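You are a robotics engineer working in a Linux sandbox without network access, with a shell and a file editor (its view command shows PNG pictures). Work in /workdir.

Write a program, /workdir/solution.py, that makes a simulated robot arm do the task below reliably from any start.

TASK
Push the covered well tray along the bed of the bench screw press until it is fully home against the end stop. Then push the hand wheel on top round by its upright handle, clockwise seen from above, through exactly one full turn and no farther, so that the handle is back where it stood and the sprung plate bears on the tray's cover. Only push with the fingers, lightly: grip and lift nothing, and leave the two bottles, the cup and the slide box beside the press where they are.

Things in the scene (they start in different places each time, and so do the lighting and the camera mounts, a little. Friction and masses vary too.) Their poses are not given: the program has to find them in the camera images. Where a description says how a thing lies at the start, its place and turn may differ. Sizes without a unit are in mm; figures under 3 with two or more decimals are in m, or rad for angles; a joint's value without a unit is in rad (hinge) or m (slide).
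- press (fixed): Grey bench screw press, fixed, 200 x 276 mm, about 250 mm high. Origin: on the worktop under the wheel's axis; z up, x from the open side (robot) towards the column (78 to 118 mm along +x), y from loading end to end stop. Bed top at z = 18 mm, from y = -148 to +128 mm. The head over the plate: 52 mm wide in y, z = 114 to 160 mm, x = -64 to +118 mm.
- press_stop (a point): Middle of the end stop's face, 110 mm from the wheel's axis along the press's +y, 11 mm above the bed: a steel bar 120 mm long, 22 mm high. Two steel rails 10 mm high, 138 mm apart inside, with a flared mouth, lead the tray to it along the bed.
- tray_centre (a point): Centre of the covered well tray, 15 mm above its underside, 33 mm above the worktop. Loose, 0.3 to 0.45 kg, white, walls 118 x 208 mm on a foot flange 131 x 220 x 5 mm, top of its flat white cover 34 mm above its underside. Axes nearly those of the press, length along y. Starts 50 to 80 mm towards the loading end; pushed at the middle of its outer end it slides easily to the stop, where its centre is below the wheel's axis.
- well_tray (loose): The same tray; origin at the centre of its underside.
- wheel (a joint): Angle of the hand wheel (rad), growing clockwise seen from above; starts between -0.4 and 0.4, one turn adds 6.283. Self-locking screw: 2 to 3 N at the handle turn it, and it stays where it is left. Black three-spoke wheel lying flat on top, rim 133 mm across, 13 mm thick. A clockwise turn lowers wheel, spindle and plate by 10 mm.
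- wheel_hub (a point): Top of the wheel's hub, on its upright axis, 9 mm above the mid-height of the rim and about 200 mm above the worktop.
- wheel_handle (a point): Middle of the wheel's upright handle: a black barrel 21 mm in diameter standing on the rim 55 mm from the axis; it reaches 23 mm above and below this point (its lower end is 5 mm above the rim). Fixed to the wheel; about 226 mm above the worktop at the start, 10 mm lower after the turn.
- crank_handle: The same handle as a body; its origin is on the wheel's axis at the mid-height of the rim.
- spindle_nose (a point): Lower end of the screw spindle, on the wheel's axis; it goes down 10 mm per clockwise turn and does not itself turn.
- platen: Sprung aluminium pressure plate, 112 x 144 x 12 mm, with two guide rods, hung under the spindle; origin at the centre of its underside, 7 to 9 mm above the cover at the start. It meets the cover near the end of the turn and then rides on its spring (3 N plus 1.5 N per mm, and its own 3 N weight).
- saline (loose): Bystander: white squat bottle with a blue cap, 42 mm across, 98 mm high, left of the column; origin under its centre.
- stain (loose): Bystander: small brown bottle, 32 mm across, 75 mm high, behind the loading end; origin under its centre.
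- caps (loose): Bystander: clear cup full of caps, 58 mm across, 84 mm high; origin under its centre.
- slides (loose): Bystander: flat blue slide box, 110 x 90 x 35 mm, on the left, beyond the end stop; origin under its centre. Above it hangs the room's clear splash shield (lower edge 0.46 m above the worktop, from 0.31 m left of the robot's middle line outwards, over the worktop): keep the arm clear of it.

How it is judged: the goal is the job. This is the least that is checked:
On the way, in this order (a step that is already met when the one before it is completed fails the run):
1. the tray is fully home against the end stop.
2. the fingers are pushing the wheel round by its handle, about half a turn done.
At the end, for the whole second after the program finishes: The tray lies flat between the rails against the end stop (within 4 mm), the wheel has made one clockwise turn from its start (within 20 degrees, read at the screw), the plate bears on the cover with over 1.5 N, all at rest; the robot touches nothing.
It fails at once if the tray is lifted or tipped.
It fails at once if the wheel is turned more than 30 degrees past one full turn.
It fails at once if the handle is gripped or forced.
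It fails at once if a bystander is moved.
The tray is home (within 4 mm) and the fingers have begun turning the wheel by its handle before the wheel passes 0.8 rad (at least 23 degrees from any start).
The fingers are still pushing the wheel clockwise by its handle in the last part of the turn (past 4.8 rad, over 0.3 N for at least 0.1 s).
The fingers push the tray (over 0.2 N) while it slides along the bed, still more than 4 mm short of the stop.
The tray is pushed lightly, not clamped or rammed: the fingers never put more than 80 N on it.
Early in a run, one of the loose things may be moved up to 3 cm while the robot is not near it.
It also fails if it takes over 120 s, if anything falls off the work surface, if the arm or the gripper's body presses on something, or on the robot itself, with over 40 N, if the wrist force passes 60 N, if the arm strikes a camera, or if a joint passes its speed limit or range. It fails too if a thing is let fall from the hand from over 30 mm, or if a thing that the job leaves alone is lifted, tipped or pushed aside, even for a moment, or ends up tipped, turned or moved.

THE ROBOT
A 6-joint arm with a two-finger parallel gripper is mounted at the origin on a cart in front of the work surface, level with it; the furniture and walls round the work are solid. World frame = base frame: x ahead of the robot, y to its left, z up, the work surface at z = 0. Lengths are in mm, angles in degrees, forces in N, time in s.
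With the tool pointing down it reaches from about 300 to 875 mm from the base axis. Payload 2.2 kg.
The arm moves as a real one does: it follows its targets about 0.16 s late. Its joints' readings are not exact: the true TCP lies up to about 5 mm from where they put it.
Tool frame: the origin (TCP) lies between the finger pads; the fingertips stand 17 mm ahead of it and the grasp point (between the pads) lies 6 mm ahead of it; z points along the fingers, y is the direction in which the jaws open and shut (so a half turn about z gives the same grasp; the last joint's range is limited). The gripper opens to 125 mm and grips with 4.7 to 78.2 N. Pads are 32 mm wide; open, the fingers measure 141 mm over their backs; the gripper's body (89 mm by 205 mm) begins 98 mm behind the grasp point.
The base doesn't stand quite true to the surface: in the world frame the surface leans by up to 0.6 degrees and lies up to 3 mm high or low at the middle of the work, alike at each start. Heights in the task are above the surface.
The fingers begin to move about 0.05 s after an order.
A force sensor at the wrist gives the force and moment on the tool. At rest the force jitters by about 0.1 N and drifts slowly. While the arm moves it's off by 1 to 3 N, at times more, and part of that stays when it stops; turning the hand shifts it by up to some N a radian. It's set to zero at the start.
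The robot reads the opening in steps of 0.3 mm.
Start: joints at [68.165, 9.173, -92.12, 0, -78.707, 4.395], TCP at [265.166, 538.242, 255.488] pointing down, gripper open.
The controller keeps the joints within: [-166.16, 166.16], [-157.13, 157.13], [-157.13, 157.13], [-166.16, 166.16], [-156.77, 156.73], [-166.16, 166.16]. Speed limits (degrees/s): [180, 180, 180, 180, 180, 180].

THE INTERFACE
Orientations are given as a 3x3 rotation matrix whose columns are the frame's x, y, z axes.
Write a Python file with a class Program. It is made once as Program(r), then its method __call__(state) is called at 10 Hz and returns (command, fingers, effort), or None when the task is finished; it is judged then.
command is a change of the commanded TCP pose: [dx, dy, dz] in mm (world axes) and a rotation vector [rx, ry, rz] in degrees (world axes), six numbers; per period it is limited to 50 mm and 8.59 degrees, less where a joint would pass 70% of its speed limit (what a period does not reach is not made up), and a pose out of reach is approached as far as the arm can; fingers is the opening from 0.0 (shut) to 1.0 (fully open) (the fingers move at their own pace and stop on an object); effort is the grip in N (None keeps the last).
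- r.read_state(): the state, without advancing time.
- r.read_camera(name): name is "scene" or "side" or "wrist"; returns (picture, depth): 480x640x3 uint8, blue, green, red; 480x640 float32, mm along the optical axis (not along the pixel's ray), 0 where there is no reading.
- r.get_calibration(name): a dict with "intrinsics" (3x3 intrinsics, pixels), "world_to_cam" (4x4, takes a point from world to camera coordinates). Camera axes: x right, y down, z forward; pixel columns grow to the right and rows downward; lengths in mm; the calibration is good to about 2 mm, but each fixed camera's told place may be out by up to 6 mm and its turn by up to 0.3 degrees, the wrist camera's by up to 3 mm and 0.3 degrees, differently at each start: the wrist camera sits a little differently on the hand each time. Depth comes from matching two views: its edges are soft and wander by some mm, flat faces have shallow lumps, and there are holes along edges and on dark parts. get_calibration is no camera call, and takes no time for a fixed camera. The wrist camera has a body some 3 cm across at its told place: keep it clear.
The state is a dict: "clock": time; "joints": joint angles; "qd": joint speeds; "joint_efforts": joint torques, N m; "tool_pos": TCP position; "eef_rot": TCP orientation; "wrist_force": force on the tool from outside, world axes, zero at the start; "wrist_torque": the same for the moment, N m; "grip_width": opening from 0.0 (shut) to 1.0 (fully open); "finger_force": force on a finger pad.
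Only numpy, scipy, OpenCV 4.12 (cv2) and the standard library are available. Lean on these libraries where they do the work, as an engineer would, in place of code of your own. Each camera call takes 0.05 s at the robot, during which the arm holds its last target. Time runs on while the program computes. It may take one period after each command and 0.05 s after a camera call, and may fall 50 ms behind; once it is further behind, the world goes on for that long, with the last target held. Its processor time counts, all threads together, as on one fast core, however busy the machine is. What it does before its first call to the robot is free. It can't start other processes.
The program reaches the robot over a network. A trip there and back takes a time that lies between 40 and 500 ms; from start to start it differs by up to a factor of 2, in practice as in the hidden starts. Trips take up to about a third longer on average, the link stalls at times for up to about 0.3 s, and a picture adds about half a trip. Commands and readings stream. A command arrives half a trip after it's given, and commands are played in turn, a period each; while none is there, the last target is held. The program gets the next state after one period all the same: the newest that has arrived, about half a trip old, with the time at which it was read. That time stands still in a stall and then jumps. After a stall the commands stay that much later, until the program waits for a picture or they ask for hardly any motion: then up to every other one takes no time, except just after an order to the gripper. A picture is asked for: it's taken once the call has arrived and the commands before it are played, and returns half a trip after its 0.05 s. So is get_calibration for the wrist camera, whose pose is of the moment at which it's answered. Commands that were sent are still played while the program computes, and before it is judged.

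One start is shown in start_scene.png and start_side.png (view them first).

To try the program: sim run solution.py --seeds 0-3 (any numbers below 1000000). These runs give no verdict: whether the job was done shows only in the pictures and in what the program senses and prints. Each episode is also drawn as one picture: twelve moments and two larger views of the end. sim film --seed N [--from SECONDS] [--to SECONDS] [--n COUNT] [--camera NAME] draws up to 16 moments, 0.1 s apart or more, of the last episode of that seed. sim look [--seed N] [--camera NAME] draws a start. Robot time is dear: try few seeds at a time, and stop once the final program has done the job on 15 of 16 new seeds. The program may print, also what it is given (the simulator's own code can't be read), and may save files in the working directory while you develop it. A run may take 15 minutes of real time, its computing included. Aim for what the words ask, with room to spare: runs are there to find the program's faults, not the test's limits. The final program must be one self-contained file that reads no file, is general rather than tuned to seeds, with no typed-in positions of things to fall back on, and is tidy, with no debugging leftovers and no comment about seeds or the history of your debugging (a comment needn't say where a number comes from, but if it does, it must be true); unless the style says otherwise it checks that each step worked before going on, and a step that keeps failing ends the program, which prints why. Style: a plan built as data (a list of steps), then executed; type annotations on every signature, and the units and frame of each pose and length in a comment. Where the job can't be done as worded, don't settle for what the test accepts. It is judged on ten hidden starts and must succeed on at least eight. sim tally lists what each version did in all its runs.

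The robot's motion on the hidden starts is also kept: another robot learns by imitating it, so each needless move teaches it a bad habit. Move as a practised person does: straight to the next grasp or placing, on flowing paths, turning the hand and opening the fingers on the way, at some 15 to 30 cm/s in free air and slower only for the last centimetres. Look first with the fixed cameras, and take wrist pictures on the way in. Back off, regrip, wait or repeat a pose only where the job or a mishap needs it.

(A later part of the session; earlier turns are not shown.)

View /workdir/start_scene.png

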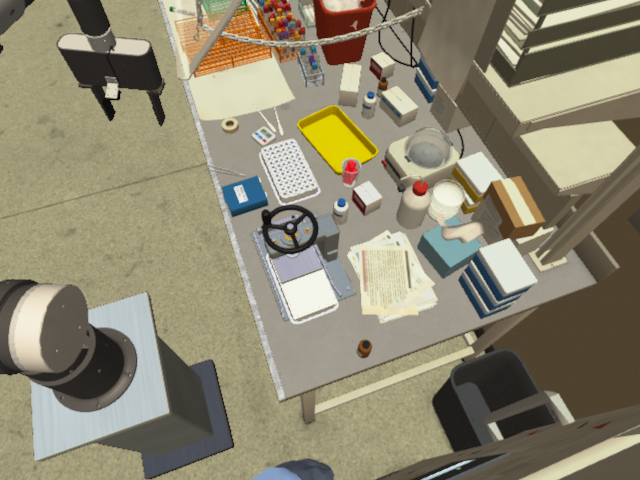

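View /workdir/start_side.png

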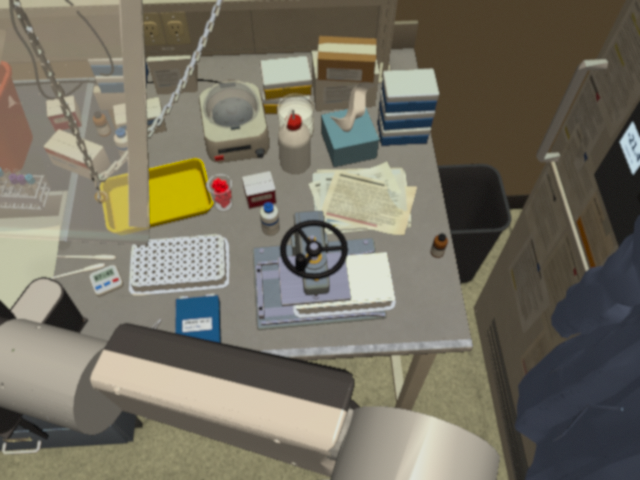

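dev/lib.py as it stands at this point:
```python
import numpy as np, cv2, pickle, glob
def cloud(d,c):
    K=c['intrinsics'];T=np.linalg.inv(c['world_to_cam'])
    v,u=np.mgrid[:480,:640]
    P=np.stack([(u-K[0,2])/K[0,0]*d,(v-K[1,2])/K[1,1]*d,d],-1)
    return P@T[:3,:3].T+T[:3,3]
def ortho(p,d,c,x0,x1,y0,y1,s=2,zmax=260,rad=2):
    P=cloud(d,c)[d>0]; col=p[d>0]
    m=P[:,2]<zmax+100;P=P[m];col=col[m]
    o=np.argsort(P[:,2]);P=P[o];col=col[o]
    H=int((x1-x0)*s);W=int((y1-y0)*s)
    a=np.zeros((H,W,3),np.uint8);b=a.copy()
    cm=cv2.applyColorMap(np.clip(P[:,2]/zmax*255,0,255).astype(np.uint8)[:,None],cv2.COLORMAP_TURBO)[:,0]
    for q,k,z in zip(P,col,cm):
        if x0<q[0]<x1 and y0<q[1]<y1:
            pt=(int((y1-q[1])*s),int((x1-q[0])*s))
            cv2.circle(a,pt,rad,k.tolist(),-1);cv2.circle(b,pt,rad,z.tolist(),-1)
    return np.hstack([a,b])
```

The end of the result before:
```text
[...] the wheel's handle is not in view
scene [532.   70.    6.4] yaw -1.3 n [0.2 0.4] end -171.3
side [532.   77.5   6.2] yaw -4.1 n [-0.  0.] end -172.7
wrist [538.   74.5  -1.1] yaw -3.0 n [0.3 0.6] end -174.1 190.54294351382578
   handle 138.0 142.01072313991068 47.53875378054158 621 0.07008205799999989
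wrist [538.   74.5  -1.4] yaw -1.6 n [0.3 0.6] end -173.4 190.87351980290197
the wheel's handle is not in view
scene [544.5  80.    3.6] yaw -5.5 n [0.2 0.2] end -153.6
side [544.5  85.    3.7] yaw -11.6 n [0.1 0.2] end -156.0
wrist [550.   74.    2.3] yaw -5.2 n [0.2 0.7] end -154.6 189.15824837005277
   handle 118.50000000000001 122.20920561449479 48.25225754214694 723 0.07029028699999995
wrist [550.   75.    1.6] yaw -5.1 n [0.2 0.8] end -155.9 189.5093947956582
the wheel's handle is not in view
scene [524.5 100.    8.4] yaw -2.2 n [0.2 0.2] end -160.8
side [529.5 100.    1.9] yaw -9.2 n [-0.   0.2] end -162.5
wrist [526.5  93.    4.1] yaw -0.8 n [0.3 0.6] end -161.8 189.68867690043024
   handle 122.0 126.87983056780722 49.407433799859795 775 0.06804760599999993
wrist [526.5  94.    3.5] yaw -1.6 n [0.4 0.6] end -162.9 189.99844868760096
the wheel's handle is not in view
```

```bash
cd /workdir; cat > dev/tail.py <<'E'

import pickle as _pk, time as _t
_P=Program
class _R:
    def __init__(s,r): s.r=r;s.pics=[]
    def read_state(s): return s.r.read_state()
    def get_calibration(s,n): return s.r.get_calibration(n)
    def read_camera(s,n):
        o=s.r.read_camera(n);s.pics.append((n,*o,s.r.read_state()));return o
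class Program(_P):
    def __init__(s,r):
        s.log=[];super().__init__(_R(r))
    def __call__(s,st):
        c=super().__call__(st)
        s.log.append(dict(st=st,tgt=s.target.tip.copy(),meas=s.measured().tip,F=s.force(),press=s.press.copy()))
        if c is None:
            name=f'/workdir/data/run_{_t.time_ns()}.pkl'
            print(name,np.round(s.press[:3,3],1),'yaw',round(np.degrees(np.arctan2(s.press[1,0],s.press[0,0])),1),'end',round(s.tray_end,1),'bearing',round(np.degrees(s.start_bearing),1),'rim',round(s.start_rim_z,1),'turned',round(np.degrees(s.turned),1))
            _pk.dump(dict(log=s.log,pics=s.robot.pics,press=s.press,K=s.wrist_intrinsics,mount=s.wrist_mount,b=s.start_bearing,end=s.tray_end,rim=s.start_rim_z),open(name,'wb'))
        return c
E
cat > dev/go.sh <<'E'
cd /workdir; cat solution.py dev/tail.py > dev/logged.py; sim run dev/logged.py --seeds $1
E
cat > dev/tr.py <<'E'
from lib import *
import sys
np.set_printoptions(precision=1,suppress=True,linewidth=170,formatter={'float':lambda x:f'{x:7.1f}'})
o=pickle.load(open(sys.argv[1],'rb'));I=np.linalg.inv(o['press'])
T=lambda p:I[:3,:3]@p+I[:3,3]
for l in o['log'][int(sys.argv[2]):]:
    t,m=T(l['tgt']),T(l['meas']);r=np.hypot(*m[:2]);u=m[:2]/r;F=l['F']
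    print(f"{l['st']['clock']:6.2f}",t,m,F,f"r {np.hypot(*t[:2]):5.1f} {r:5.1f} b {np.degrees(np.arctan2(m[1],m[0])):6.1f} Fr {F[:2]@u:5.1f} Ft {F[:2]@[-u[1],u[0]]:5.1f} g {l['st']['grip_width']:.2f}")
E
bash dev/go.sh 0-1
```

```text
seed 0: ran (20.99 s, 0.19 s of it while the program computed)
  peaks (forces smoothed over 0.04 s; joint_speed as a share of its limit): {'wrist_N': 5.39, 'joint_speed': 0.33}
  printed:
    Done: the tray is home and the wheel has turned 356 deg.
    /workdir/data/run_1799217822338790240.pkl [528.   69.5   1.4] yaw 7.4 end -165.8 bearing 148.5 rim 190.8 turned 356.5
seed 1: ran (30.78 s, 0.33 s of it while the program computed)
  peaks (forces smoothed over 0.04 s; joint_speed as a share of its limit): {'wrist_N': 3.06, 'joint_speed': 0.33}
  printed:
    'push the tray home' failed: the tray did not meet the end stop
    'push the tray home' failed: the tray did not meet the end stop
    'push the tray home' failed: the tray did not meet the end stop
    Giving up: 'push the tray home' failed 3 times.
    /workdir/data/run_1799217829988218661.pkl [540.5  81.9   4.2] yaw 7.2 end -101.9 bearing 130.0 rim 189.2 turned 0.0
seed 0 drawn, picture: /workdir/pics/film_10_0.png
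seed 1 drawn, picture: /workdir/pics/film_10_1.png
2 run
```

```bash
cd /workdir; python3 dev/tr.py data/run_1799217822338790240.pkl 28
```

```bash
cd /workdir; python3 dev/tr.py data/run_1799217829988218661.pkl 55 | head -60
```

View /workdir/pics/film_10_0.png

```text
  3.26 [  -17.0  -136.0   301.9] [  -61.7   -67.5   307.2] [    0.9    -0.1     0.5] r 137.0  91.5 b -132.5 Fr  -0.5 Ft   0.7 g 1.00
  3.36 [  -12.9  -142.2   301.9] [  -47.2   -89.4   306.8] [   -0.2    -2.3    -0.7] r 142.8 101.0 b -117.8 Fr   2.1 Ft   0.9 g 1.00
  3.46 [  -11.4  -144.6   301.8] [  -35.4  -107.9   306.3] [    0.2    -0.3     0.4] r 145.1 113.6 b -108.2 Fr   0.2 Ft   0.3 g 1.00
  3.56 [  -11.3  -144.7   301.8] [  -26.0  -122.8   305.9] [    0.7    -2.5    -0.8] r 145.2 125.5 b -101.9 Fr   2.3 Ft   1.2 g 1.00
  3.66 [  -11.3  -144.7   301.8] [  -18.9  -133.7   305.8] [   -0.9    -1.0    -0.8] r 145.2 135.0 b  -98.1 Fr   1.1 Ft  -0.7 g 1.00
  3.76 [  -11.3  -144.7   301.8] [  -14.0  -140.3   305.7] [    0.4    -0.7     0.4] r 145.2 141.0 b  -95.7 Fr   0.7 Ft   0.5 g 1.00
  3.86 [  -11.3  -144.7   301.8] [  -11.5  -143.3   305.7] [   -0.1    -0.5     0.1] r 145.2 143.8 b  -94.6 Fr   0.5 Ft  -0.0 g 1.00
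  3.96 [  -10.1  -144.6   303.7] [  -10.3  -144.1   306.0] [    0.0     0.0     0.0] r 145.0 144.5 b  -94.1 Fr   0.0 Ft   0.0 g 1.00
  4.44 [   -9.9  -146.2   297.1] [  -10.2  -144.3   305.8] [   -0.0     0.1    -0.3] r 146.6 144.7 b  -94.0 Fr  -0.0 Ft  -0.0 g 1.00
  4.54 [   -9.4  -148.9   286.0] [  -10.2  -144.4   305.8] [   -0.1     0.1    -0.2] r 149.2 144.8 b  -94.0 Fr  -0.1 Ft  -0.1 g 1.00
  4.64 [   -8.7  -152.6   270.6] [  -10.2  -144.5   305.7] [    0.1     0.1    -0.1] r 152.8 144.8 b  -94.0 Fr  -0.1 Ft   0.1 g 0.89
  4.74 [   -7.8  -157.3   250.9] [   -9.5  -145.2   304.8] [    0.1    -0.5     1.1] r 157.5 145.5 b  -93.7 Fr   0.5 Ft   0.1 g 0.69
  4.84 [   -6.7  -163.1   226.7] [   -8.8  -146.4   298.9] [   -0.2    -0.3     0.7] r 163.3 146.7 b  -93.4 Fr   0.3 Ft  -0.2 g 0.47
  4.94 [   -5.5  -169.7   199.6] [   -8.6  -148.5   288.1] [    0.9     0.3     1.6] r 169.7 148.7 b  -93.3 Fr  -0.4 Ft   0.9 g 0.25
  5.04 [   -4.3  -176.2   172.4] [   -8.2  -152.2   273.1] [   -0.3    -0.7    -0.0] r 176.3 152.4 b  -93.1 Fr   0.7 Ft  -0.2 g 0.05
  5.14 [   -3.1  -182.7   145.4] [   -7.4  -156.8   254.1] [   -3.0    -0.8    -2.7] r 182.7 156.9 b  -92.7 Fr   0.9 Ft  -3.0 g 0.01
  5.24 [   -2.0  -188.4   121.6] [   -6.3  -162.3   231.1] [    0.4    -2.0     1.1] r 188.4 162.4 b  -92.2 Fr   2.0 Ft   0.5 g 0.00
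  5.34 [   -1.1  -193.1   102.2] [   -5.3  -168.5   204.9] [   -0.1    -0.0     0.6] r 193.1 168.5 b  -91.8 Fr   0.0 Ft  -0.1 g 0.00
  5.44 [   -0.5  -196.5    87.0] [   -4.4  -174.9   177.7] [   -0.6    -0.0     0.7] r 196.5 174.9 b  -91.4 Fr   0.0 Ft  -0.6 g 0.00
  5.54 [   -0.2  -198.1    76.1] [   -3.5  -181.3   150.8] [   -0.2     0.3     1.4] r 198.1 181.3 b  -91.1 Fr  -0.3 Ft  -0.2 g 0.00
  5.64 [   -0.1  -198.8    67.2] [   -2.9  -187.0   126.1] [   -1.6    -0.2    -0.6] r 198.8 187.0 b  -90.9 Fr   0.2 Ft  -1.6 g 0.00
  5.74 [   -0.0  -199.1    58.2] [   -2.3  -191.8   105.5] [    0.5    -1.3     0.9] r 199.1 191.8 b  -90.7 Fr   1.3 Ft   0.5 g 0.00
  5.84 [    0.0  -199.1    49.2] [   -1.8  -195.5    89.4] [    0.7    -1.4    -1.6] r 199.1 195.5 b  -90.5 Fr   1.4 Ft   0.7 g 0.00
  5.94 [   -0.0  -197.7    40.4] [   -0.8  -197.7    78.1] [    1.1    -0.4     0.2] r 197.7 197.7 b  -90.2 Fr   0.4 Ft   1.1 g 0.00
  6.04 [   -0.0  -193.2    35.7] [    0.2  -199.1    69.3] [    0.7    -0.5     0.6] r 193.2 199.1 b  -89.9 Fr   0.5 Ft   0.7 g 0.00
  6.14 [    0.0  -187.5    34.1] [    0.5  -199.8    60.6] [   -0.6     0.2     0.4] r 187.5 199.8 b  -89.8 Fr  -0.2 Ft  -0.6 g 0.00
  6.24 [    0.0  -181.5    34.0] [    0.4  -199.8    51.4] [   -0.9    -0.5     0.3] r 181.5 199.8 b  -89.9 Fr   0.5 Ft  -0.9 g 0.00
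  6.34 [   -0.0  -175.5    34.0] [   -0.3  -199.1    42.7] [   -0.6    -1.0    -0.1] r 175.5 199.1 b  -90.1 Fr   1.0 Ft  -0.6 g 0.00
  6.44 [   -0.0  -169.5    34.0] [   -0.9  -195.4    36.8] [   -0.6    -0.3    -1.3] r 169.5 195.4 b  -90.3 Fr   0.3 Ft  -0.6 g 0.00
  6.54 [    0.0  -163.5    34.0] [   -0.4  -189.7    34.3] [   -0.5    -1.2    -0.3] r 163.5 189.7 b  -90.1 Fr   1.2 Ft  -0.5 g 0.00
  6.64 [    0.0  -157.5    34.0] [   -0.5  -183.2    33.4] [    0.0    -0.4    -0.1] r 157.5 183.2 b  -90.1 Fr   0.4 Ft   0.0 g 0.00
  6.74 [    0.0  -151.5    34.0] [    0.3  -177.6    33.8] [   -0.0    -1.9    -0.5] r 151.5 177.6 b  -89.9 Fr   1.9 Ft  -0.0 g 0.00
  6.84 [    0.0  -145.5    34.0] [    0.2  -171.3    33.9] [    0.2    -1.1    -0.2] r 145.5 171.3 b  -89.9 Fr   1.1 Ft   0.2 g 0.00
  6.94 [   -0.0  -139.5    34.0] [    0.2  -165.3    34.0] [   -0.1    -0.8    -0.1] r 139.5 165.3 b  -89.9 Fr   0.8 Ft  -0.1 g 0.00
  7.04 [   -0.0  -133.5    34.0] [    0.2  -159.2    34.0] [   -0.2    -1.5    -0.1] r 133.5 159.2 b  -89.9 Fr   1.5 Ft  -0.2 g 0.00
  7.14 [   -0.0  -127.5    34.0] [    0.2  -153.2    34.0] [   -0.3    -0.4     1.0] r 127.5 153.2 b  -89.9 Fr   0.4 Ft  -0.3 g 0.00
  7.24 [   -0.0  -124.1    34.0] [    0.3  -147.2    34.0] [    0.4    -0.5    -1.0] r 124.1 147.2 b  -89.9 Fr   0.5 Ft   0.4 g 0.00
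  7.34 [    0.0  -123.5    34.0] [    0.3  -141.3    34.0] [    0.9    -1.8     0.2] r 123.5 141.3 b  -89.9 Fr   1.8 Ft   0.9 g 0.00
  7.44 [    0.0  -123.1    34.0] [    0.2  -135.3    34.0] [   -0.4    -0.3    -0.2] r 123.1 135.3 b  -89.9 Fr   0.3 Ft  -0.4 g 0.00
  7.54 [    0.0  -122.7    34.0] [    0.2  -129.4    34.0] [    0.5     0.0     0.2] r 122.7 129.4 b  -89.9 Fr  -0.0 Ft   0.5 g 0.00
  7.64 [    0.0  -122.3    34.0] [    0.2  -125.4    34.0] [   -0.1    -0.6     0.2] r 122.3 125.4 b  -89.9 Fr   0.6 Ft  -0.1 g 0.00
  7.74 [    0.0  -121.9    34.0] [    0.2  -124.2    34.0] [    0.1    -0.7     0.6] r 121.9 124.2 b  -89.9 Fr   0.7 Ft   0.1 g 0.00
  7.84 [   -0.0  -121.5    34.0] [    0.2  -123.9    33.9] [    0.4    -1.0     0.7] r 121.5 123.9 b  -89.9 Fr   1.0 Ft   0.4 g 0.00
  7.94 [   -0.0  -121.1    34.0] [    0.2  -123.5    33.9] [    0.3    -0.9     0.8] r 121.1 123.5 b  -89.9 Fr   0.9 Ft   0.3 g 0.00
  8.04 [   -0.0  -120.7    34.0] [    0.1  -123.1    33.8] [    0.2    -1.0     0.7] r 120.7 123.1 b  -89.9 Fr   1.0 Ft   0.2 g 0.00
  8.14 [    0.0  -120.3    34.0] [    0.1  -122.5    33.8] [    0.0    -1.1     0.9] r 120.3 122.5 b  -90.0 Fr   1.1 Ft   0.0 g 0.00
  8.24 [   -0.0  -119.9    34.0] [    0.1  -122.1    33.8] [    0.1    -1.1     1.1] r 119.9 122.1 b  -90.0 Fr   1.1 Ft   0.1 g 0.00
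  8.34 [    0.0  -119.5    34.0] [    0.1  -121.6    33.8] [   -0.2    -1.3     1.4] r 119.5 121.6 b  -90.0 Fr   1.3 Ft  -0.2 g 0.00
  8.44 [    0.0  -119.1    34.0] [    0.1  -121.2    33.8] [   -0.4    -1.3     0.9] r 119.1 121.2 b  -90.0 Fr   1.3 Ft  -0.4 g 0.00
  8.54 [    0.0  -118.7    34.0] [    0.1  -120.8    33.8] [    0.1    -1.3     0.9] r 118.7 120.8 b  -90.0 Fr   1.3 Ft   0.1 g 0.00
  8.64 [    0.0  -118.3    34.0] [    0.1  -120.3    33.8] [   -0.2    -1.6     0.8] r 118.3 120.3 b  -90.0 Fr   1.6 Ft  -0.2 g 0.00
  8.74 [    0.0  -117.9    34.0] [    0.1  -119.9    33.8] [    0.1    -1.3     1.0] r 117.9 119.9 b  -90.0 Fr   1.3 Ft   0.1 g 0.00
  8.84 [    0.0  -117.5    34.0] [    0.1  -119.5    33.8] [   -0.1    -1.2     0.8] r 117.5 119.5 b  -90.0 Fr   1.2 Ft  -0.1 g 0.00
  8.94 [    0.0  -117.1    34.0] [    0.1  -119.1    33.8] [   -0.2    -1.4     0.7] r 117.1 119.1 b  -90.0 Fr   1.4 Ft  -0.2 g 0.00
  9.04 [   -0.0  -116.7    34.0] [    0.1  -118.8    33.8] [   -0.3    -1.4     1.1] r 116.7 118.8 b  -90.0 Fr   1.4 Ft  -0.3 g 0.00
  9.14 [    0.0  -116.3    34.0] [    0.1  -118.4    33.8] [   -0.1    -1.3     1.0] r 116.3 118.4 b  -90.0 Fr   1.3 Ft  -0.1 g 0.00
  9.24 [   -0.0  -115.9    34.0] [    0.1  -117.9    33.8] [   -0.3    -1.3     0.8] r 115.9 117.9 b  -90.0 Fr   1.3 Ft  -0.3 g 0.00
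  9.34 [   -0.0  -115.5    34.0] [    0.1  -117.5    33.8] [    0.1    -1.3     0.9] r 115.5 117.5 b  -90.0 Fr   1.3 Ft   0.1 g 0.00
  9.44 [   -0.0  -115.1    34.0] [    0.1  -117.1    33.8] [   -0.3    -1.2     1.3] r 115.1 117.1 b  -90.0 Fr   1.2 Ft  -0.3 g 0.00
  9.54 [    0.0  -114.8    34.0] [    0.1  -116.7    33.8] [    0.1    -1.4     0.5] r 114.8 116.7 b  -90.0 Fr   1.4 Ft   0.1 g 0.00
  9.64 [   -0.0  -114.5    34.0] [    0.1  -116.4    33.8] [    0.2    -1.8     0.9] r 114.5 116.4 b  -90.0 Fr   1.8 Ft   0.2 g 0.00
  9.74 [   -0.0  -114.3    34.0] [    0.1  -116.0    33.8] [   -0.3    -1.6     0.8] r 114.3 116.0 b  -90.0 Fr   1.6 Ft  -0.3 g 0.00
  9.84 [   -0.0  -114.3    34.0] [    0.1  -115.7    33.8] [   -0.1    -2.1     1.2] r 114.3 115.7 b  -90.0 Fr   2.1 Ft  -0.1 g 0.00
  9.94 [   -0.0  -114.3    34.0] [    0.1  -115.6    33.9] [   -0.2    -2.6     1.0] r 114.3 115.6 b  -89.9 Fr   2.6 Ft  -0.2 g 0.00
 10.04 [   -0.0  -114.3    34.0] [    0.2  -115.5    33.9] [   -0.3    -3.2     0.9] r 114.3 115.5 b  -89.9 Fr   3.2 Ft  -0.3 g 0.00
 10.14 [   -0.0  -114.3    34.0] [    0.3  -115.5    33.9] [    0.0    -3.6     0.7] r 114.3 115.5 b  -89.8 Fr   3.6 Ft   0.0 g 0.00
 10.24 [   -0.0  -114.3    34.0] [    0.4  -115.4    33.9] [    0.1    -4.1     0.9] r 114.3 115.4 b  -89.8 Fr   4.1 Ft   0.1 g 0.00
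 10.34 [   -0.0  -114.3    34.0] [    0.5  -115.4    33.9] [    0.3    -4.7     0.7] r 114.3 115.4 b  -89.8 Fr   4.7 Ft   0.3 g 0.00
 10.44 [   -0.0  -114.3    34.0] [    0.5  -115.4    33.9] [    0.4    -4.7     0.7] r 114.3 115.4 b  -89.7 Fr   4.8 Ft   0.4 g 0.00
 10.54 [    0.0  -116.3    35.3] [    0.6  -115.3    33.9] [    0.6    -5.3     0.7] r 116.3 115.3 b  -89.7 Fr   5.3 Ft   0.6 g 0.00
 10.64 [   -0.0  -121.9    39.2] [    0.6  -115.3    33.9] [    0.5    -5.7     0.6] r 121.9 115.3 b  -89.7 Fr   5.7 Ft   0.5 g 0.00
 10.74 [   -1.4  -126.3    49.1] [    0.6  -115.3    33.9] [    0.6    -5.7     0.8] r 126.4 115.3 b  -89.7 Fr   5.7 Ft   0.6 g 0.00
 10.84 [   -4.4  -126.3    64.7] [    0.6  -115.3    33.9] [    0.7    -5.6     0.6] r 126.4 115.3 b  -89.7 Fr   5.6 Ft   0.6 g 0.00
 10.94 [   -8.3  -126.3    84.6] [    0.2  -115.4    34.1] [    2.1    -4.0    -1.9] r 126.6 115.4 b  -89.9 Fr   4.1 Ft   2.1 g 0.00
 11.04 [  -13.0  -126.3   109.0] [   -3.3  -117.1    36.5] [   -0.2    -0.1    -1.3] r 127.0 117.1 b  -91.6 Fr   0.1 Ft  -0.2 g 0.00
 11.14 [  -18.3  -126.3   136.4] [   -3.2  -122.5    46.0] [   -0.9    -0.9    -0.7] r 127.7 122.6 b  -91.5 Fr   0.9 Ft  -0.9 g 0.00
 11.24 [  -23.6  -126.3   163.6] [   -4.7  -125.6    61.6] [   -0.4     0.7    -1.2] r 128.5 125.7 b  -92.1 Fr  -0.6 Ft  -0.4 g 0.00
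 11.34 [  -28.3  -126.0   187.3] [   -6.2  -127.1    82.4] [    0.1    -0.1    -0.9] r 129.1 127.2 b  -92.8 Fr   0.1 Ft   0.1 g 0.00
 11.44 [  -33.1  -120.6   205.4] [  -10.8  -126.9   105.7] [   -0.3    -2.0    -3.5] r 125.1 127.4 b  -94.9 Fr   2.0 Ft  -0.1 g 0.00
 11.54 [  -37.9  -109.9   215.6] [  -16.2  -126.7   131.7] [    0.3    -2.0    -2.0] r 116.3 127.7 b  -97.3 Fr   1.9 Ft   0.6 g 0.00
 11.64 [  -42.1   -96.2   219.4] [  -22.5  -126.2   157.7] [   -0.3    -1.5     2.8] r 105.0 128.1 b -100.1 Fr   1.5 Ft  -0.1 g 0.00
 11.74 [  -45.8   -81.6   219.0] [  -26.7  -125.6   182.4] [    0.6    -4.1     1.0] r  93.6 128.4 b -102.0 Fr   3.9 Ft   1.5 g 0.00
 11.84 [  -49.2   -67.1   217.4] [  -31.4  -121.2   201.6] [   -0.9    -2.0     1.4] r  83.2 125.2 b -104.5 Fr   2.2 Ft  -0.4 g 0.00
 11.94 [  -52.6   -52.6   215.8] [  -34.8  -112.1   214.7] [    1.8    -1.6     1.1] r  74.4 117.4 b -107.2 Fr   1.0 Ft   2.2 g 0.00
 12.04 [  -56.0   -38.2   214.2] [  -39.4   -99.0   219.4] [   -0.5    -0.6    -0.1] r  67.8 106.5 b -111.7 Fr   0.7 Ft  -0.2 g 0.00
 12.14 [  -58.7   -26.9   213.0] [  -44.5   -84.5   218.7] [    0.6    -0.7    -0.8] r  64.6  95.5 b -117.8 Fr   0.3 Ft   0.9 g 0.00
 12.24 [  -60.7   -18.1   212.6] [  -48.8   -70.1   217.0] [    0.2     0.7    -0.4] r  63.3  85.4 b -124.8 Fr  -0.7 Ft  -0.2 g 0.00
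 12.34 [  -61.8    -9.3   212.4] [  -52.9   -55.7   215.5] [   -0.1     0.8     0.3] r  62.4  76.8 b -133.5 Fr  -0.5 Ft  -0.6 g 0.00
 12.44 [  -61.9    -3.2   212.2] [  -55.8   -41.7   214.1] [   -1.2     1.3     0.6] r  62.0  69.7 b -143.2 Fr   0.2 Ft  -1.7 g 0.00
 12.54 [  -61.7     0.8   212.1] [  -58.3   -30.0   213.1] [    0.1     1.5     0.2] r  61.7  65.6 b -152.8 Fr  -0.8 Ft  -1.3 g 0.00
 12.64 [  -61.3     4.8   212.0] [  -60.2   -20.6   212.6] [   -0.9     0.5     0.2] r  61.5  63.6 b -161.1 Fr   0.7 Ft  -0.8 g 0.00
 12.74 [  -60.0    11.7   211.8] [  -61.3   -12.1   212.4] [   -0.6    -0.0     0.5] r  61.2  62.5 b -168.8 Fr   0.6 Ft  -0.1 g 0.00
 12.84 [  -57.3    20.3   211.6] [  -61.6    -5.6   212.2] [   -0.7     0.4     0.1] r  60.8  61.8 b -174.8 Fr   0.7 Ft  -0.4 g 0.00
 12.94 [  -53.4    28.4   211.4] [  -61.5    -1.0   212.1] [   -0.1    -0.6    -0.2] r  60.5  61.5 b -179.1 Fr   0.1 Ft   0.6 g 0.00
 13.04 [  -48.6    36.0   211.3] [  -61.3     3.2   212.1] [    0.4    -1.2     0.8] r  60.5  61.4 b  177.0 Fr  -0.5 Ft   1.2 g 0.00
 13.14 [  -43.2    43.2   211.1] [  -61.2     8.6   210.9] [   -0.4    -5.9     1.0] r  61.1  61.8 b  172.0 Fr  -0.4 Ft   5.9 g 0.00
 13.24 [  -37.1    49.8   210.9] [  -58.5    16.9   210.9] [   -1.0    -1.6    -1.0] r  62.1  60.9 b  163.9 Fr   0.5 Ft   1.8 g 0.00
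 13.34 [  -30.5    55.9   210.7] [  -54.9    25.4   210.8] [   -0.8    -2.4     0.0] r  63.7  60.5 b  155.2 Fr  -0.3 Ft   2.5 g 0.00
 13.44 [  -23.5    61.5   210.5] [  -50.4    33.7   210.6] [   -2.9    -0.6     1.0] r  65.8  60.7 b  146.2 Fr   2.1 Ft   2.1 g 0.00
 13.54 [  -16.0    66.6   210.3] [  -44.7    41.2   210.5] [   -1.8    -0.3    -0.5] r  68.5  60.8 b  137.4 Fr   1.1 Ft   1.4 g 0.00
 13.64 [   -8.2    71.0   210.1] [  -38.7    47.9   210.4] [   -2.7    -1.6    -0.8] r  71.5  61.5 b  128.9 Fr   0.4 Ft   3.1 g 0.00
 13.74 [    0.5    73.2   209.8] [  -32.1    54.0   210.3] [   -2.6    -1.3     0.2] r  73.2  62.8 b  120.7 Fr   0.2 Ft   2.9 g 0.00
 13.84 [    9.4    73.1   209.6] [  -25.1    59.6   210.1] [   -3.0    -2.3     0.4] r  73.7  64.7 b  112.8 Fr  -0.9 Ft   3.7 g 0.00
 13.94 [   18.2    71.0   209.4] [  -17.8    64.8   209.8] [   -3.5    -1.9    -0.2] r  73.3  67.2 b  105.4 Fr  -0.9 Ft   3.8 g 0.00
 14.04 [   26.4    67.3   209.2] [  -10.2    69.1   209.6] [   -2.9    -1.2     0.0] r  72.3  69.9 b   98.4 Fr  -0.8 Ft   3.0 g 0.00
 14.14 [   33.9    62.4   209.0] [   -1.8    71.8   209.3] [   -3.0    -1.1    -0.3] r  71.0  71.8 b   91.5 Fr  -1.0 Ft   3.0 g 0.00
 14.24 [   40.7    56.5   208.8] [    7.3    74.2   209.1] [   -3.1     0.6    -0.5] r  69.7  74.5 b   84.4 Fr   0.3 Ft   3.1 g 0.00
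 14.34 [   46.7    49.9   208.6] [   16.3    73.0   209.0] [   -2.2     0.7     0.1] r  68.3  74.8 b   77.4 Fr   0.2 Ft   2.3 g 0.00
 14.44 [   51.8    42.5   208.4] [   25.0    69.6   208.8] [   -1.7     1.7    -1.6] r  67.0  74.0 b   70.2 Fr   1.0 Ft   2.2 g 0.00
 14.54 [   55.9    34.4   208.1] [   33.2    64.7   208.7] [   -1.5     1.4    -0.4] r  65.7  72.7 b   62.9 Fr   0.6 Ft   2.0 g 0.00
 14.64 [   58.9    26.0   207.9] [   39.8    58.3   208.4] [   -1.5     1.1    -0.7] r  64.4  70.6 b   55.7 Fr   0.0 Ft   1.9 g 0.00
 14.74 [   60.8    17.2   207.6] [   45.8    51.4   208.3] [   -1.6     1.4    -0.4] r  63.2  68.8 b   48.3 Fr  -0.1 Ft   2.1 g 0.00
 14.84 [   61.8     8.2   207.4] [   50.9    43.9   208.1] [   -1.9     2.4    -1.0] r  62.4  67.2 b   40.8 Fr   0.1 Ft   3.0 g 0.00
 14.94 [   61.7    -0.7   207.1] [   55.0    36.0   207.9] [   -2.3     1.8     0.3] r  61.7  65.7 b   33.2 Fr  -1.0 Ft   2.8 g 0.00
 15.04 [   60.5    -9.6   206.9] [   57.3    27.4   207.5] [   -3.9     1.8     0.2] r  61.2  63.5 b   25.6 Fr  -2.8 Ft   3.3 g 0.00
 15.14 [   58.1   -18.3   206.7] [   59.6    18.9   207.2] [   -3.6     3.2    -0.3] r  60.9  62.6 b   17.6 Fr  -2.5 Ft   4.1 g 0.00
 15.24 [   54.5   -26.5   206.5] [   61.0    10.1   207.1] [   -0.7     3.3    -1.0] r  60.6  61.8 b    9.4 Fr  -0.1 Ft   3.4 g 0.00
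 15.34 [   49.8   -34.2   206.3] [   61.8     0.9   207.2] [   -1.2     2.4    -1.4] r  60.5  61.8 b    0.9 Fr  -1.2 Ft   2.4 g 0.00
 15.44 [   44.5   -41.5   206.1] [   62.7    -8.4   207.6] [    1.9     1.5     0.3] r  60.9  63.3 b   -7.6 Fr   1.7 Ft   1.8 g 0.00
 15.54 [   38.6   -48.3   205.9] [   60.7   -17.2   207.6] [    1.1     0.3     0.1] r  61.8  63.1 b  -15.9 Fr   1.0 Ft   0.6 g 0.00
 15.64 [   32.1   -54.5   205.7] [   56.4   -25.5   207.1] [    3.1     0.4    -0.1] r  63.3  61.9 b  -24.3 Fr   2.6 Ft   1.6 g 0.00
 15.74 [   25.2   -60.2   205.5] [   51.4   -33.2   206.6] [    3.2     1.1     0.6] r  65.3  61.2 b  -32.9 Fr   2.1 Ft   2.7 g 0.00
 15.84 [   17.8   -65.4   205.3] [   46.0   -40.5   206.4] [    2.1     1.8    -0.1] r  67.8  61.3 b  -41.4 Fr   0.4 Ft   2.8 g 0.00
 15.94 [   10.1   -70.1   205.1] [   40.1   -47.3   206.1] [    2.1     1.8    -0.4] r  70.8  62.0 b  -49.7 Fr  -0.0 Ft   2.7 g 0.00
 16.04 [    1.6   -73.0   204.9] [   33.8   -53.5   205.9] [    3.0     0.6     0.2] r  73.0  63.3 b  -57.8 Fr   1.1 Ft   2.8 g 0.00
 16.14 [   -7.3   -73.3   204.7] [   26.9   -59.3   205.7] [    2.6     1.6    -0.4] r  73.7  65.1 b  -65.6 Fr  -0.4 Ft   3.0 g 0.00
 16.24 [  -16.1   -71.7   204.5] [   19.6   -64.5   205.5] [    2.7     1.0    -0.3] r  73.4  67.4 b  -73.1 Fr  -0.2 Ft   2.9 g 0.00
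 16.34 [  -24.5   -68.3   204.3] [   12.0   -69.4   205.3] [    2.2    -0.5     0.2] r  72.6  70.4 b  -80.2 Fr   0.9 Ft   2.1 g 0.00
 16.44 [  -32.2   -63.7   204.1] [    3.6   -72.9   205.1] [    0.8    -1.6    -0.1] r  71.3  72.9 b  -87.2 Fr   1.7 Ft   0.8 g 0.00
 16.54 [  -39.2   -58.0   203.9] [   -5.4   -73.9   204.9] [    1.6    -1.0    -0.3] r  70.0  74.1 b  -94.2 Fr   0.9 Ft   1.7 g 0.00
 16.64 [  -45.4   -51.5   203.6] [  -14.5   -73.4   204.7] [    1.1    -1.5     0.2] r  68.7  74.8 b -101.2 Fr   1.2 Ft   1.4 g 0.00
 16.74 [  -50.7   -44.3   203.4] [  -22.8   -70.8   204.5] [    1.5    -1.5    -0.3] r  67.3  74.4 b -107.9 Fr   1.0 Ft   1.9 g 0.00
 16.84 [  -55.0   -36.4   203.2] [  -30.6   -66.4   204.3] [    1.8    -2.8     0.1] r  66.0  73.1 b -114.7 Fr   1.8 Ft   2.8 g 0.00
 16.94 [  -58.3   -28.0   202.9] [  -37.8   -60.9   204.1] [   -0.2    -4.6     0.1] r  64.7  71.6 b -121.8 Fr   4.0 Ft   2.3 g 0.00
 17.04 [  -60.5   -19.3   202.7] [  -44.1   -54.5   203.9] [   -1.5    -5.1     2.6] r  63.5  70.1 b -129.0 Fr   4.9 Ft   2.1 g 0.00
 17.14 [  -61.6   -10.8   202.4] [  -49.8   -47.1   203.7] [   -1.9    -4.1     2.7] r  62.6  68.6 b -136.6 Fr   4.2 Ft   1.6 g 0.00
 17.24 [  -61.9    -5.8   202.3] [  -54.3   -38.6   203.1] [   -2.3    -4.7     1.4] r  62.2  66.6 b -144.5 Fr   4.6 Ft   2.5 g 0.00
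 17.34 [  -61.9    -1.8   202.2] [  -57.5   -29.9   202.7] [   -1.5    -4.0    -0.2] r  61.9  64.8 b -152.5 Fr   3.2 Ft   2.8 g 0.00
 17.44 [  -61.6     2.2   202.1] [  -59.6   -21.0   202.5] [   -1.6    -3.5    -1.1] r  61.6  63.2 b -160.6 Fr   2.7 Ft   2.7 g 0.00
 17.54 [  -61.4     4.3   202.0] [  -60.3   -12.6   202.3] [    1.8    -1.0    -3.1] r  61.5  61.6 b -168.2 Fr  -1.5 Ft   1.3 g 0.00
 17.64 [  -61.4     4.3   202.0] [  -60.6    -7.0   202.4] [    2.6    -1.8    -1.5] r  61.5  61.0 b -173.4 Fr  -2.4 Ft   2.1 g 0.00
 17.74 [  -61.4     4.3   202.0] [  -60.8    -2.8   202.3] [    0.8    -2.8    -0.1] r  61.5  60.8 b -177.3 Fr  -0.7 Ft   2.8 g 0.00
 17.84 [  -61.5     2.3   203.2] [  -60.9     0.9   202.3] [    1.7    -2.1    -0.1] r  61.6  60.9 b  179.2 Fr  -1.7 Ft   2.0 g 0.00
 17.94 [  -61.8    -2.3   206.7] [  -61.1     3.2   202.3] [    0.9    -1.9     0.3] r  61.9  61.2 b  177.0 Fr  -1.0 Ft   1.9 g 0.00
 18.04 [  -61.9    -3.7   214.1] [  -61.1     3.8   202.2] [    1.0    -2.7     0.8] r  62.1  61.2 b  176.4 Fr  -1.1 Ft   2.6 g 0.00
 18.14 [  -61.9    -3.7   226.2] [  -61.2     3.9   202.1] [    0.6    -2.4     0.8] r  62.1  61.4 b  176.4 Fr  -0.8 Ft   2.4 g 0.00
 18.24 [  -61.9    -3.7   242.9] [  -62.8     3.6   201.9] [   -1.0     0.1    -1.0] r  62.1  62.9 b  176.7 Fr   1.0 Ft  -0.0 g 0.00
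 18.34 [  -61.9    -3.7   262.6] [  -64.2    -0.1   203.7] [   -0.6    -0.7    -0.7] r  62.1  64.2 b -180.0 Fr   0.6 Ft   0.7 g 0.00
 18.44 [  -61.9    -3.7   278.7] [  -63.5    -2.4   211.4] [   -1.0     0.4    -0.3] r  62.1  63.5 b -177.9 Fr   1.0 Ft  -0.5 g 0.00
 18.54 [  -61.9    -3.7   290.3] [  -62.7    -3.2   223.5] [   -1.0     0.1     0.1] r  62.1  62.8 b -177.1 Fr   1.0 Ft  -0.2 g 0.00
 18.64 [  -61.9    -3.7   297.4] [  -62.2    -3.5   239.6] [   -0.5     1.3    -1.1] r  62.1  62.3 b -176.8 Fr   0.5 Ft  -1.4 g 0.00
 18.74 [  -61.9    -3.7   299.9] [  -61.5    -3.7   258.3] [   -0.2    -0.6     1.8] r  62.1  61.6 b -176.6 Fr   0.2 Ft   0.6 g 0.00
 18.84 [  -61.9    -3.7   300.0] [  -61.0    -3.8   275.2] [   -0.6     1.6     0.1] r  62.1  61.1 b -176.4 Fr   0.5 Ft  -1.6 g 0.00
 18.94 [  -61.9    -3.7   300.0] [  -61.1    -4.1   287.5] [    0.6     0.4     0.6] r  62.1  61.2 b -176.2 Fr  -0.6 Ft  -0.4 g 0.00
 19.04 [  -61.9    -3.7   300.0] [  -61.4    -4.2   295.0] [   -0.5    -0.5     0.7] r  62.1  61.5 b -176.1 Fr   0.6 Ft   0.5 g 0.00
 19.14 [  -61.9    -3.7   300.0] [  -61.7    -4.2   298.3] [   -0.3    -0.3     0.4] r  62.1  61.9 b -176.1 Fr   0.3 Ft   0.2 g 0.00
 19.24 [  -62.0    -4.4   299.5] [  -62.0    -4.4   299.5] [    0.0     0.0     0.0] r  62.2  62.2 b -175.9 Fr   0.0 Ft   0.0 g 0.00
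```

```text
  6.80 [   -0.6  -177.2    33.3] [   -0.2  -202.6    51.2] [   -0.1     0.6    -1.4] r 177.2 202.6 b  -90.1 Fr  -0.6 Ft  -0.1 g 0.00
  6.90 [   -0.6  -171.2    33.3] [   -0.8  -201.9    42.4] [    0.5    -0.7    -0.9] r 171.2 201.9 b  -90.2 Fr   0.7 Ft   0.5 g 0.00
  7.00 [   -0.6  -165.2    33.3] [   -1.6  -198.4    36.3] [    0.0    -0.5    -0.5] r 165.2 198.4 b  -90.5 Fr   0.5 Ft   0.0 g 0.00
  7.10 [   -0.6  -159.2    33.3] [   -1.0  -192.8    33.8] [    0.0     0.2     0.4] r 159.2 192.8 b  -90.3 Fr  -0.2 Ft   0.0 g 0.00
  7.20 [   -0.6  -153.2    33.3] [   -1.1  -186.4    32.8] [   -0.7     0.4    -0.7] r 153.2 186.4 b  -90.3 Fr  -0.4 Ft  -0.7 g 0.00
  7.30 [   -0.6  -147.2    33.3] [   -0.5  -180.7    33.1] [   -0.3    -3.6    -1.1] r 147.2 180.7 b  -90.1 Fr   3.6 Ft  -0.2 g 0.00
  7.40 [   -0.6  -141.2    33.3] [   -0.4  -174.5    33.3] [   -0.1    -1.4    -0.5] r 141.2 174.5 b  -90.1 Fr   1.4 Ft  -0.1 g 0.00
  7.50 [   -0.6  -135.2    33.3] [   -0.4  -168.4    33.3] [    0.1    -1.3     0.5] r 135.2 168.4 b  -90.1 Fr   1.3 Ft   0.1 g 0.00
  7.60 [   -0.6  -129.2    33.3] [   -0.4  -162.3    33.3] [    0.2    -0.9    -0.7] r 129.2 162.3 b  -90.1 Fr   0.9 Ft   0.2 g 0.00
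  7.70 [   -0.6  -124.5    33.4] [   -0.4  -156.3    33.4] [    0.1    -1.5     0.2] r 124.5 156.3 b  -90.1 Fr   1.5 Ft   0.1 g 0.00
  7.80 [   -0.6  -123.6    33.4] [   -0.4  -150.3    33.4] [   -0.4    -1.3     1.3] r 123.6 150.3 b  -90.1 Fr   1.3 Ft  -0.4 g 0.00
  7.90 [   -0.6  -123.2    33.4] [   -0.4  -144.4    33.4] [    0.0    -1.2     0.4] r 123.2 144.4 b  -90.1 Fr   1.2 Ft   0.0 g 0.00
  8.00 [   -0.6  -122.8    33.4] [   -0.3  -138.4    33.4] [   -0.0    -0.8     1.1] r 122.8 138.4 b  -90.1 Fr   0.8 Ft  -0.0 g 0.00
  8.10 [   -0.6  -122.4    33.4] [   -0.3  -132.4    33.4] [   -0.4    -0.7     1.2] r 122.4 132.4 b  -90.1 Fr   0.7 Ft  -0.4 g 0.00
  8.20 [   -0.6  -122.0    33.4] [   -0.4  -127.1    33.5] [    0.6     0.3     0.2] r 122.0 127.1 b  -90.2 Fr  -0.3 Ft   0.6 g 0.00
  8.30 [   -0.6  -121.6    33.4] [   -0.4  -124.4    33.4] [   -0.2    -0.6     1.4] r 121.6 124.4 b  -90.2 Fr   0.6 Ft  -0.2 g 0.00
  8.40 [   -0.6  -121.2    33.4] [   -0.3  -123.8    33.4] [    0.3    -1.4     1.3] r 121.2 123.8 b  -90.2 Fr   1.4 Ft   0.3 g 0.00
  8.50 [   -0.6  -120.8    33.4] [   -0.3  -123.5    33.4] [    0.3    -1.5     1.2] r 120.8 123.5 b  -90.2 Fr   1.5 Ft   0.3 g 0.00
  8.60 [   -0.6  -120.4    33.4] [   -0.4  -123.1    33.3] [   -0.0    -1.0     1.0] r 120.4 123.1 b  -90.2 Fr   1.0 Ft  -0.0 g 0.00
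  8.70 [   -0.6  -120.0    33.4] [   -0.5  -122.7    33.3] [    0.1    -1.4     1.1] r 120.0 122.7 b  -90.2 Fr   1.4 Ft   0.1 g 0.00
  8.80 [   -0.6  -119.6    33.4] [   -0.5  -122.2    33.3] [    0.1    -1.3     1.1] r 119.6 122.2 b  -90.2 Fr   1.3 Ft   0.1 g 0.00
  8.90 [   -0.6  -119.2    33.4] [   -0.5  -121.7    33.3] [   -0.1    -1.4     1.2] r 119.2 121.7 b  -90.2 Fr   1.4 Ft  -0.1 g 0.00
  9.00 [   -0.6  -118.8    33.4] [   -0.5  -121.2    33.2] [    0.0    -1.4     1.2] r 118.8 121.2 b  -90.2 Fr   1.4 Ft   0.0 g 0.00
  9.10 [   -0.6  -118.4    33.4] [   -0.5  -120.8    33.3] [    0.1    -1.5     1.1] r 118.4 120.8 b  -90.2 Fr   1.5 Ft   0.1 g 0.00
  9.20 [   -0.6  -118.0    33.4] [   -0.5  -120.4    33.2] [    0.3    -1.4     1.4] r 118.0 120.4 b  -90.3 Fr   1.4 Ft   0.3 g 0.00
  9.30 [   -0.6  -117.6    33.4] [   -0.5  -120.0    33.3] [    0.3    -1.1     1.3] r 117.6 120.0 b  -90.2 Fr   1.1 Ft   0.3 g 0.00
  9.40 [   -0.6  -117.2    33.4] [   -0.5  -119.6    33.3] [    0.0    -1.3     1.0] r 117.2 119.6 b  -90.2 Fr   1.3 Ft   0.1 g 0.00
  9.50 [   -0.6  -116.8    33.4] [   -0.5  -119.1    33.2] [    0.2    -1.3     1.0] r 116.8 119.1 b  -90.2 Fr   1.3 Ft   0.2 g 0.00
  9.60 [   -0.6  -116.4    33.4] [   -0.5  -118.8    33.3] [    0.3    -1.2     1.4] r 116.4 118.8 b  -90.2 Fr   1.2 Ft   0.3 g 0.00
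  9.70 [   -0.6  -116.0    33.4] [   -0.5  -118.4    33.3] [    0.4    -1.4     1.5] r 116.0 118.4 b  -90.2 Fr   1.4 Ft   0.4 g 0.00
  9.80 [   -0.6  -115.6    33.4] [   -0.5  -118.0    33.3] [    0.0    -1.5     1.8] r 115.6 118.0 b  -90.2 Fr   1.5 Ft   0.0 g 0.00
  9.90 [   -0.6  -115.2    33.4] [   -0.5  -117.6    33.3] [   -0.0    -1.4     1.3] r 115.2 117.6 b  -90.2 Fr   1.4 Ft  -0.0 g 0.00
 10.00 [   -0.6  -114.8    33.4] [   -0.5  -117.2    33.3] [    0.2    -1.3     1.1] r 114.8 117.2 b  -90.2 Fr   1.3 Ft   0.2 g 0.00
 10.10 [   -0.6  -114.5    33.4] [   -0.5  -116.8    33.3] [    0.3    -1.4     1.2] r 114.5 116.8 b  -90.2 Fr   1.4 Ft   0.3 g 0.00
 10.20 [   -0.6  -114.3    33.4] [   -0.5  -116.4    33.3] [    0.5    -1.5     1.6] r 114.3 116.4 b  -90.2 Fr   1.5 Ft   0.5 g 0.00
 10.30 [   -0.6  -114.3    33.4] [   -0.5  -115.9    33.3] [    0.6    -1.8     1.2] r 114.3 115.9 b  -90.2 Fr   1.8 Ft   0.6 g 0.00
 10.40 [   -0.6  -114.3    33.4] [   -0.5  -115.6    33.3] [    0.5    -1.4     1.2] r 114.3 115.6 b  -90.2 Fr   1.4 Ft   0.5 g 0.00
 10.50 [   -0.6  -114.3    33.4] [   -0.5  -115.2    33.3] [    0.6    -1.4     1.4] r 114.3 115.2 b  -90.3 Fr   1.4 Ft   0.6 g 0.00
 10.60 [   -0.6  -114.3    33.4] [   -0.5  -114.9    33.3] [    0.7    -1.4     1.2] r 114.3 114.9 b  -90.3 Fr   1.4 Ft   0.7 g 0.00
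 10.70 [   -0.6  -114.3    33.4] [   -0.5  -114.7    33.3] [    0.4    -1.4     1.4] r 114.3 114.7 b  -90.2 Fr   1.4 Ft   0.4 g 0.00
 10.80 [   -0.6  -114.3    33.4] [   -0.5  -114.6    33.3] [    0.3    -1.6     1.3] r 114.3 114.6 b  -90.2 Fr   1.6 Ft   0.3 g 0.00
 10.90 [   -0.6  -114.3    33.4] [   -0.5  -114.6    33.3] [    0.5    -1.7     1.4] r 114.3 114.6 b  -90.2 Fr   1.7 Ft   0.5 g 0.00
 11.00 [   -0.6  -114.3    33.4] [   -0.5  -114.6    33.3] [    0.4    -1.8     1.2] r 114.3 114.6 b  -90.3 Fr   1.8 Ft   0.4 g 0.00
 11.10 [   -0.6  -114.3    33.4] [   -0.5  -114.6    33.3] [    0.5    -1.7     1.4] r 114.3 114.6 b  -90.2 Fr   1.7 Ft   0.5 g 0.00
 11.20 [   -0.6  -114.3    33.4] [   -0.5  -114.6    33.3] [    0.6    -1.8     1.3] r 114.3 114.6 b  -90.2 Fr   1.8 Ft   0.6 g 0.00
 11.30 [   -0.6  -116.2    34.7] [   -0.5  -114.6    33.3] [    0.4    -1.7     1.2] r 116.2 114.6 b  -90.2 Fr   1.7 Ft   0.4 g 0.00
 11.40 [   -0.6  -121.9    38.5] [   -0.5  -114.6    33.3] [    0.5    -1.9     1.4] r 121.9 114.6 b  -90.2 Fr   1.9 Ft   0.5 g 0.00
 11.50 [   -0.6  -126.9    48.3] [   -0.5  -114.6    33.3] [    0.4    -1.9     1.2] r 126.9 114.6 b  -90.2 Fr   1.9 Ft   0.5 g 0.00
 11.60 [   -0.6  -128.4    64.1] [   -0.5  -114.6    33.3] [    0.5    -1.9     1.4] r 128.4 114.6 b  -90.2 Fr   1.9 Ft   0.5 g 0.00
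 11.70 [   -0.5  -130.3    84.4] [   -0.5  -114.6    33.3] [    0.4    -2.1     1.3] r 130.3 114.6 b  -90.2 Fr   2.1 Ft   0.4 g 0.00
 11.80 [   -0.5  -132.6   109.1] [   -0.5  -114.6    33.4] [    1.2    -0.9    -0.4] r 132.6 114.6 b  -90.3 Fr   0.9 Ft   1.2 g 0.00
 11.90 [   -0.5  -135.2   136.9] [   -2.6  -117.0    35.2] [   -0.3     0.9     0.2] r 135.2 117.0 b  -91.3 Fr  -0.9 Ft  -0.3 g 0.00
 12.00 [   -0.5  -137.7   164.8] [   -2.1  -122.5    42.8] [    1.6    -1.6    -1.7] r 137.7 122.5 b  -91.0 Fr   1.5 Ft   1.6 g 0.00
 12.10 [   -0.5  -140.3   192.7] [   -1.3  -126.7    56.7] [    2.5     0.7    -2.8] r 140.3 126.7 b  -90.6 Fr  -0.7 Ft   2.4 g 0.00
 12.20 [   -0.4  -142.9   220.4] [   -0.6  -128.9    75.4] [    0.4     0.9     1.0] r 142.9 128.9 b  -90.3 Fr  -0.9 Ft   0.4 g 0.00
 12.30 [   -0.4  -145.2   244.7] [   -0.5  -131.0    97.9] [    1.5    -0.4     0.3] r 145.2 131.0 b  -90.2 Fr   0.4 Ft   1.5 g 0.00
 12.40 [   -0.4  -147.0   264.6] [   -0.2  -133.4   124.1] [    0.8    -1.1     1.5] r 147.0 133.4 b  -90.1 Fr   1.1 Ft   0.8 g 0.00
 12.50 [   -0.4  -148.4   280.0] [    0.2  -136.1   152.0] [   -1.2     0.2     2.7] r 148.4 136.1 b  -89.9 Fr  -0.2 Ft  -1.2 g 0.00
 12.60 [   -0.4  -149.4   290.9] [    0.2  -138.6   179.8] [    0.2     1.1     1.1] r 149.4 138.6 b  -89.9 Fr  -1.1 Ft   0.2 g 0.00
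 12.70 [   -0.4  -150.0   297.4] [    0.2  -141.2   207.5] [   -0.7    -0.4     3.5] r 150.0 141.2 b  -89.9 Fr   0.4 Ft  -0.7 g 0.00
Traceback (most recent call last):
  File "/workdir/dev/tr.py", line 8, in <module>
    print(f"{l['st']['clock']:6.2f}",t,m,F,f"r {np.hypot(*t[:2]):5.1f} {r:5.1f} b {np.degrees(np.arctan2(m[1],m[0])):6.1f} Fr {F[:2]@u:5.1f} Ft {F[:2]@[-u[1],u[0]]:5.1f} g {l['st']['grip_width']:.2f}")
    ~~~~~^^^^^^^^^^^^^^^^^^^^^^^^^^^^^^^^^^^^^^^^^^^^^^^^^^^^^^^^^^^^^^^^^^^^^^^^^^^^^^^^^^^^^^^^^^^^^^^^^^^^^^^^^^^^^^^^^^^^^^^^^^^^^^^^^^^^^^^^^^^^^^^^^^^^^^^^^^^^^^^^^^^^^^^^^^^^^^^^^^^^^^^^^^^^^^^^
BrokenPipeError: [Errno 32] Broken pipe
```

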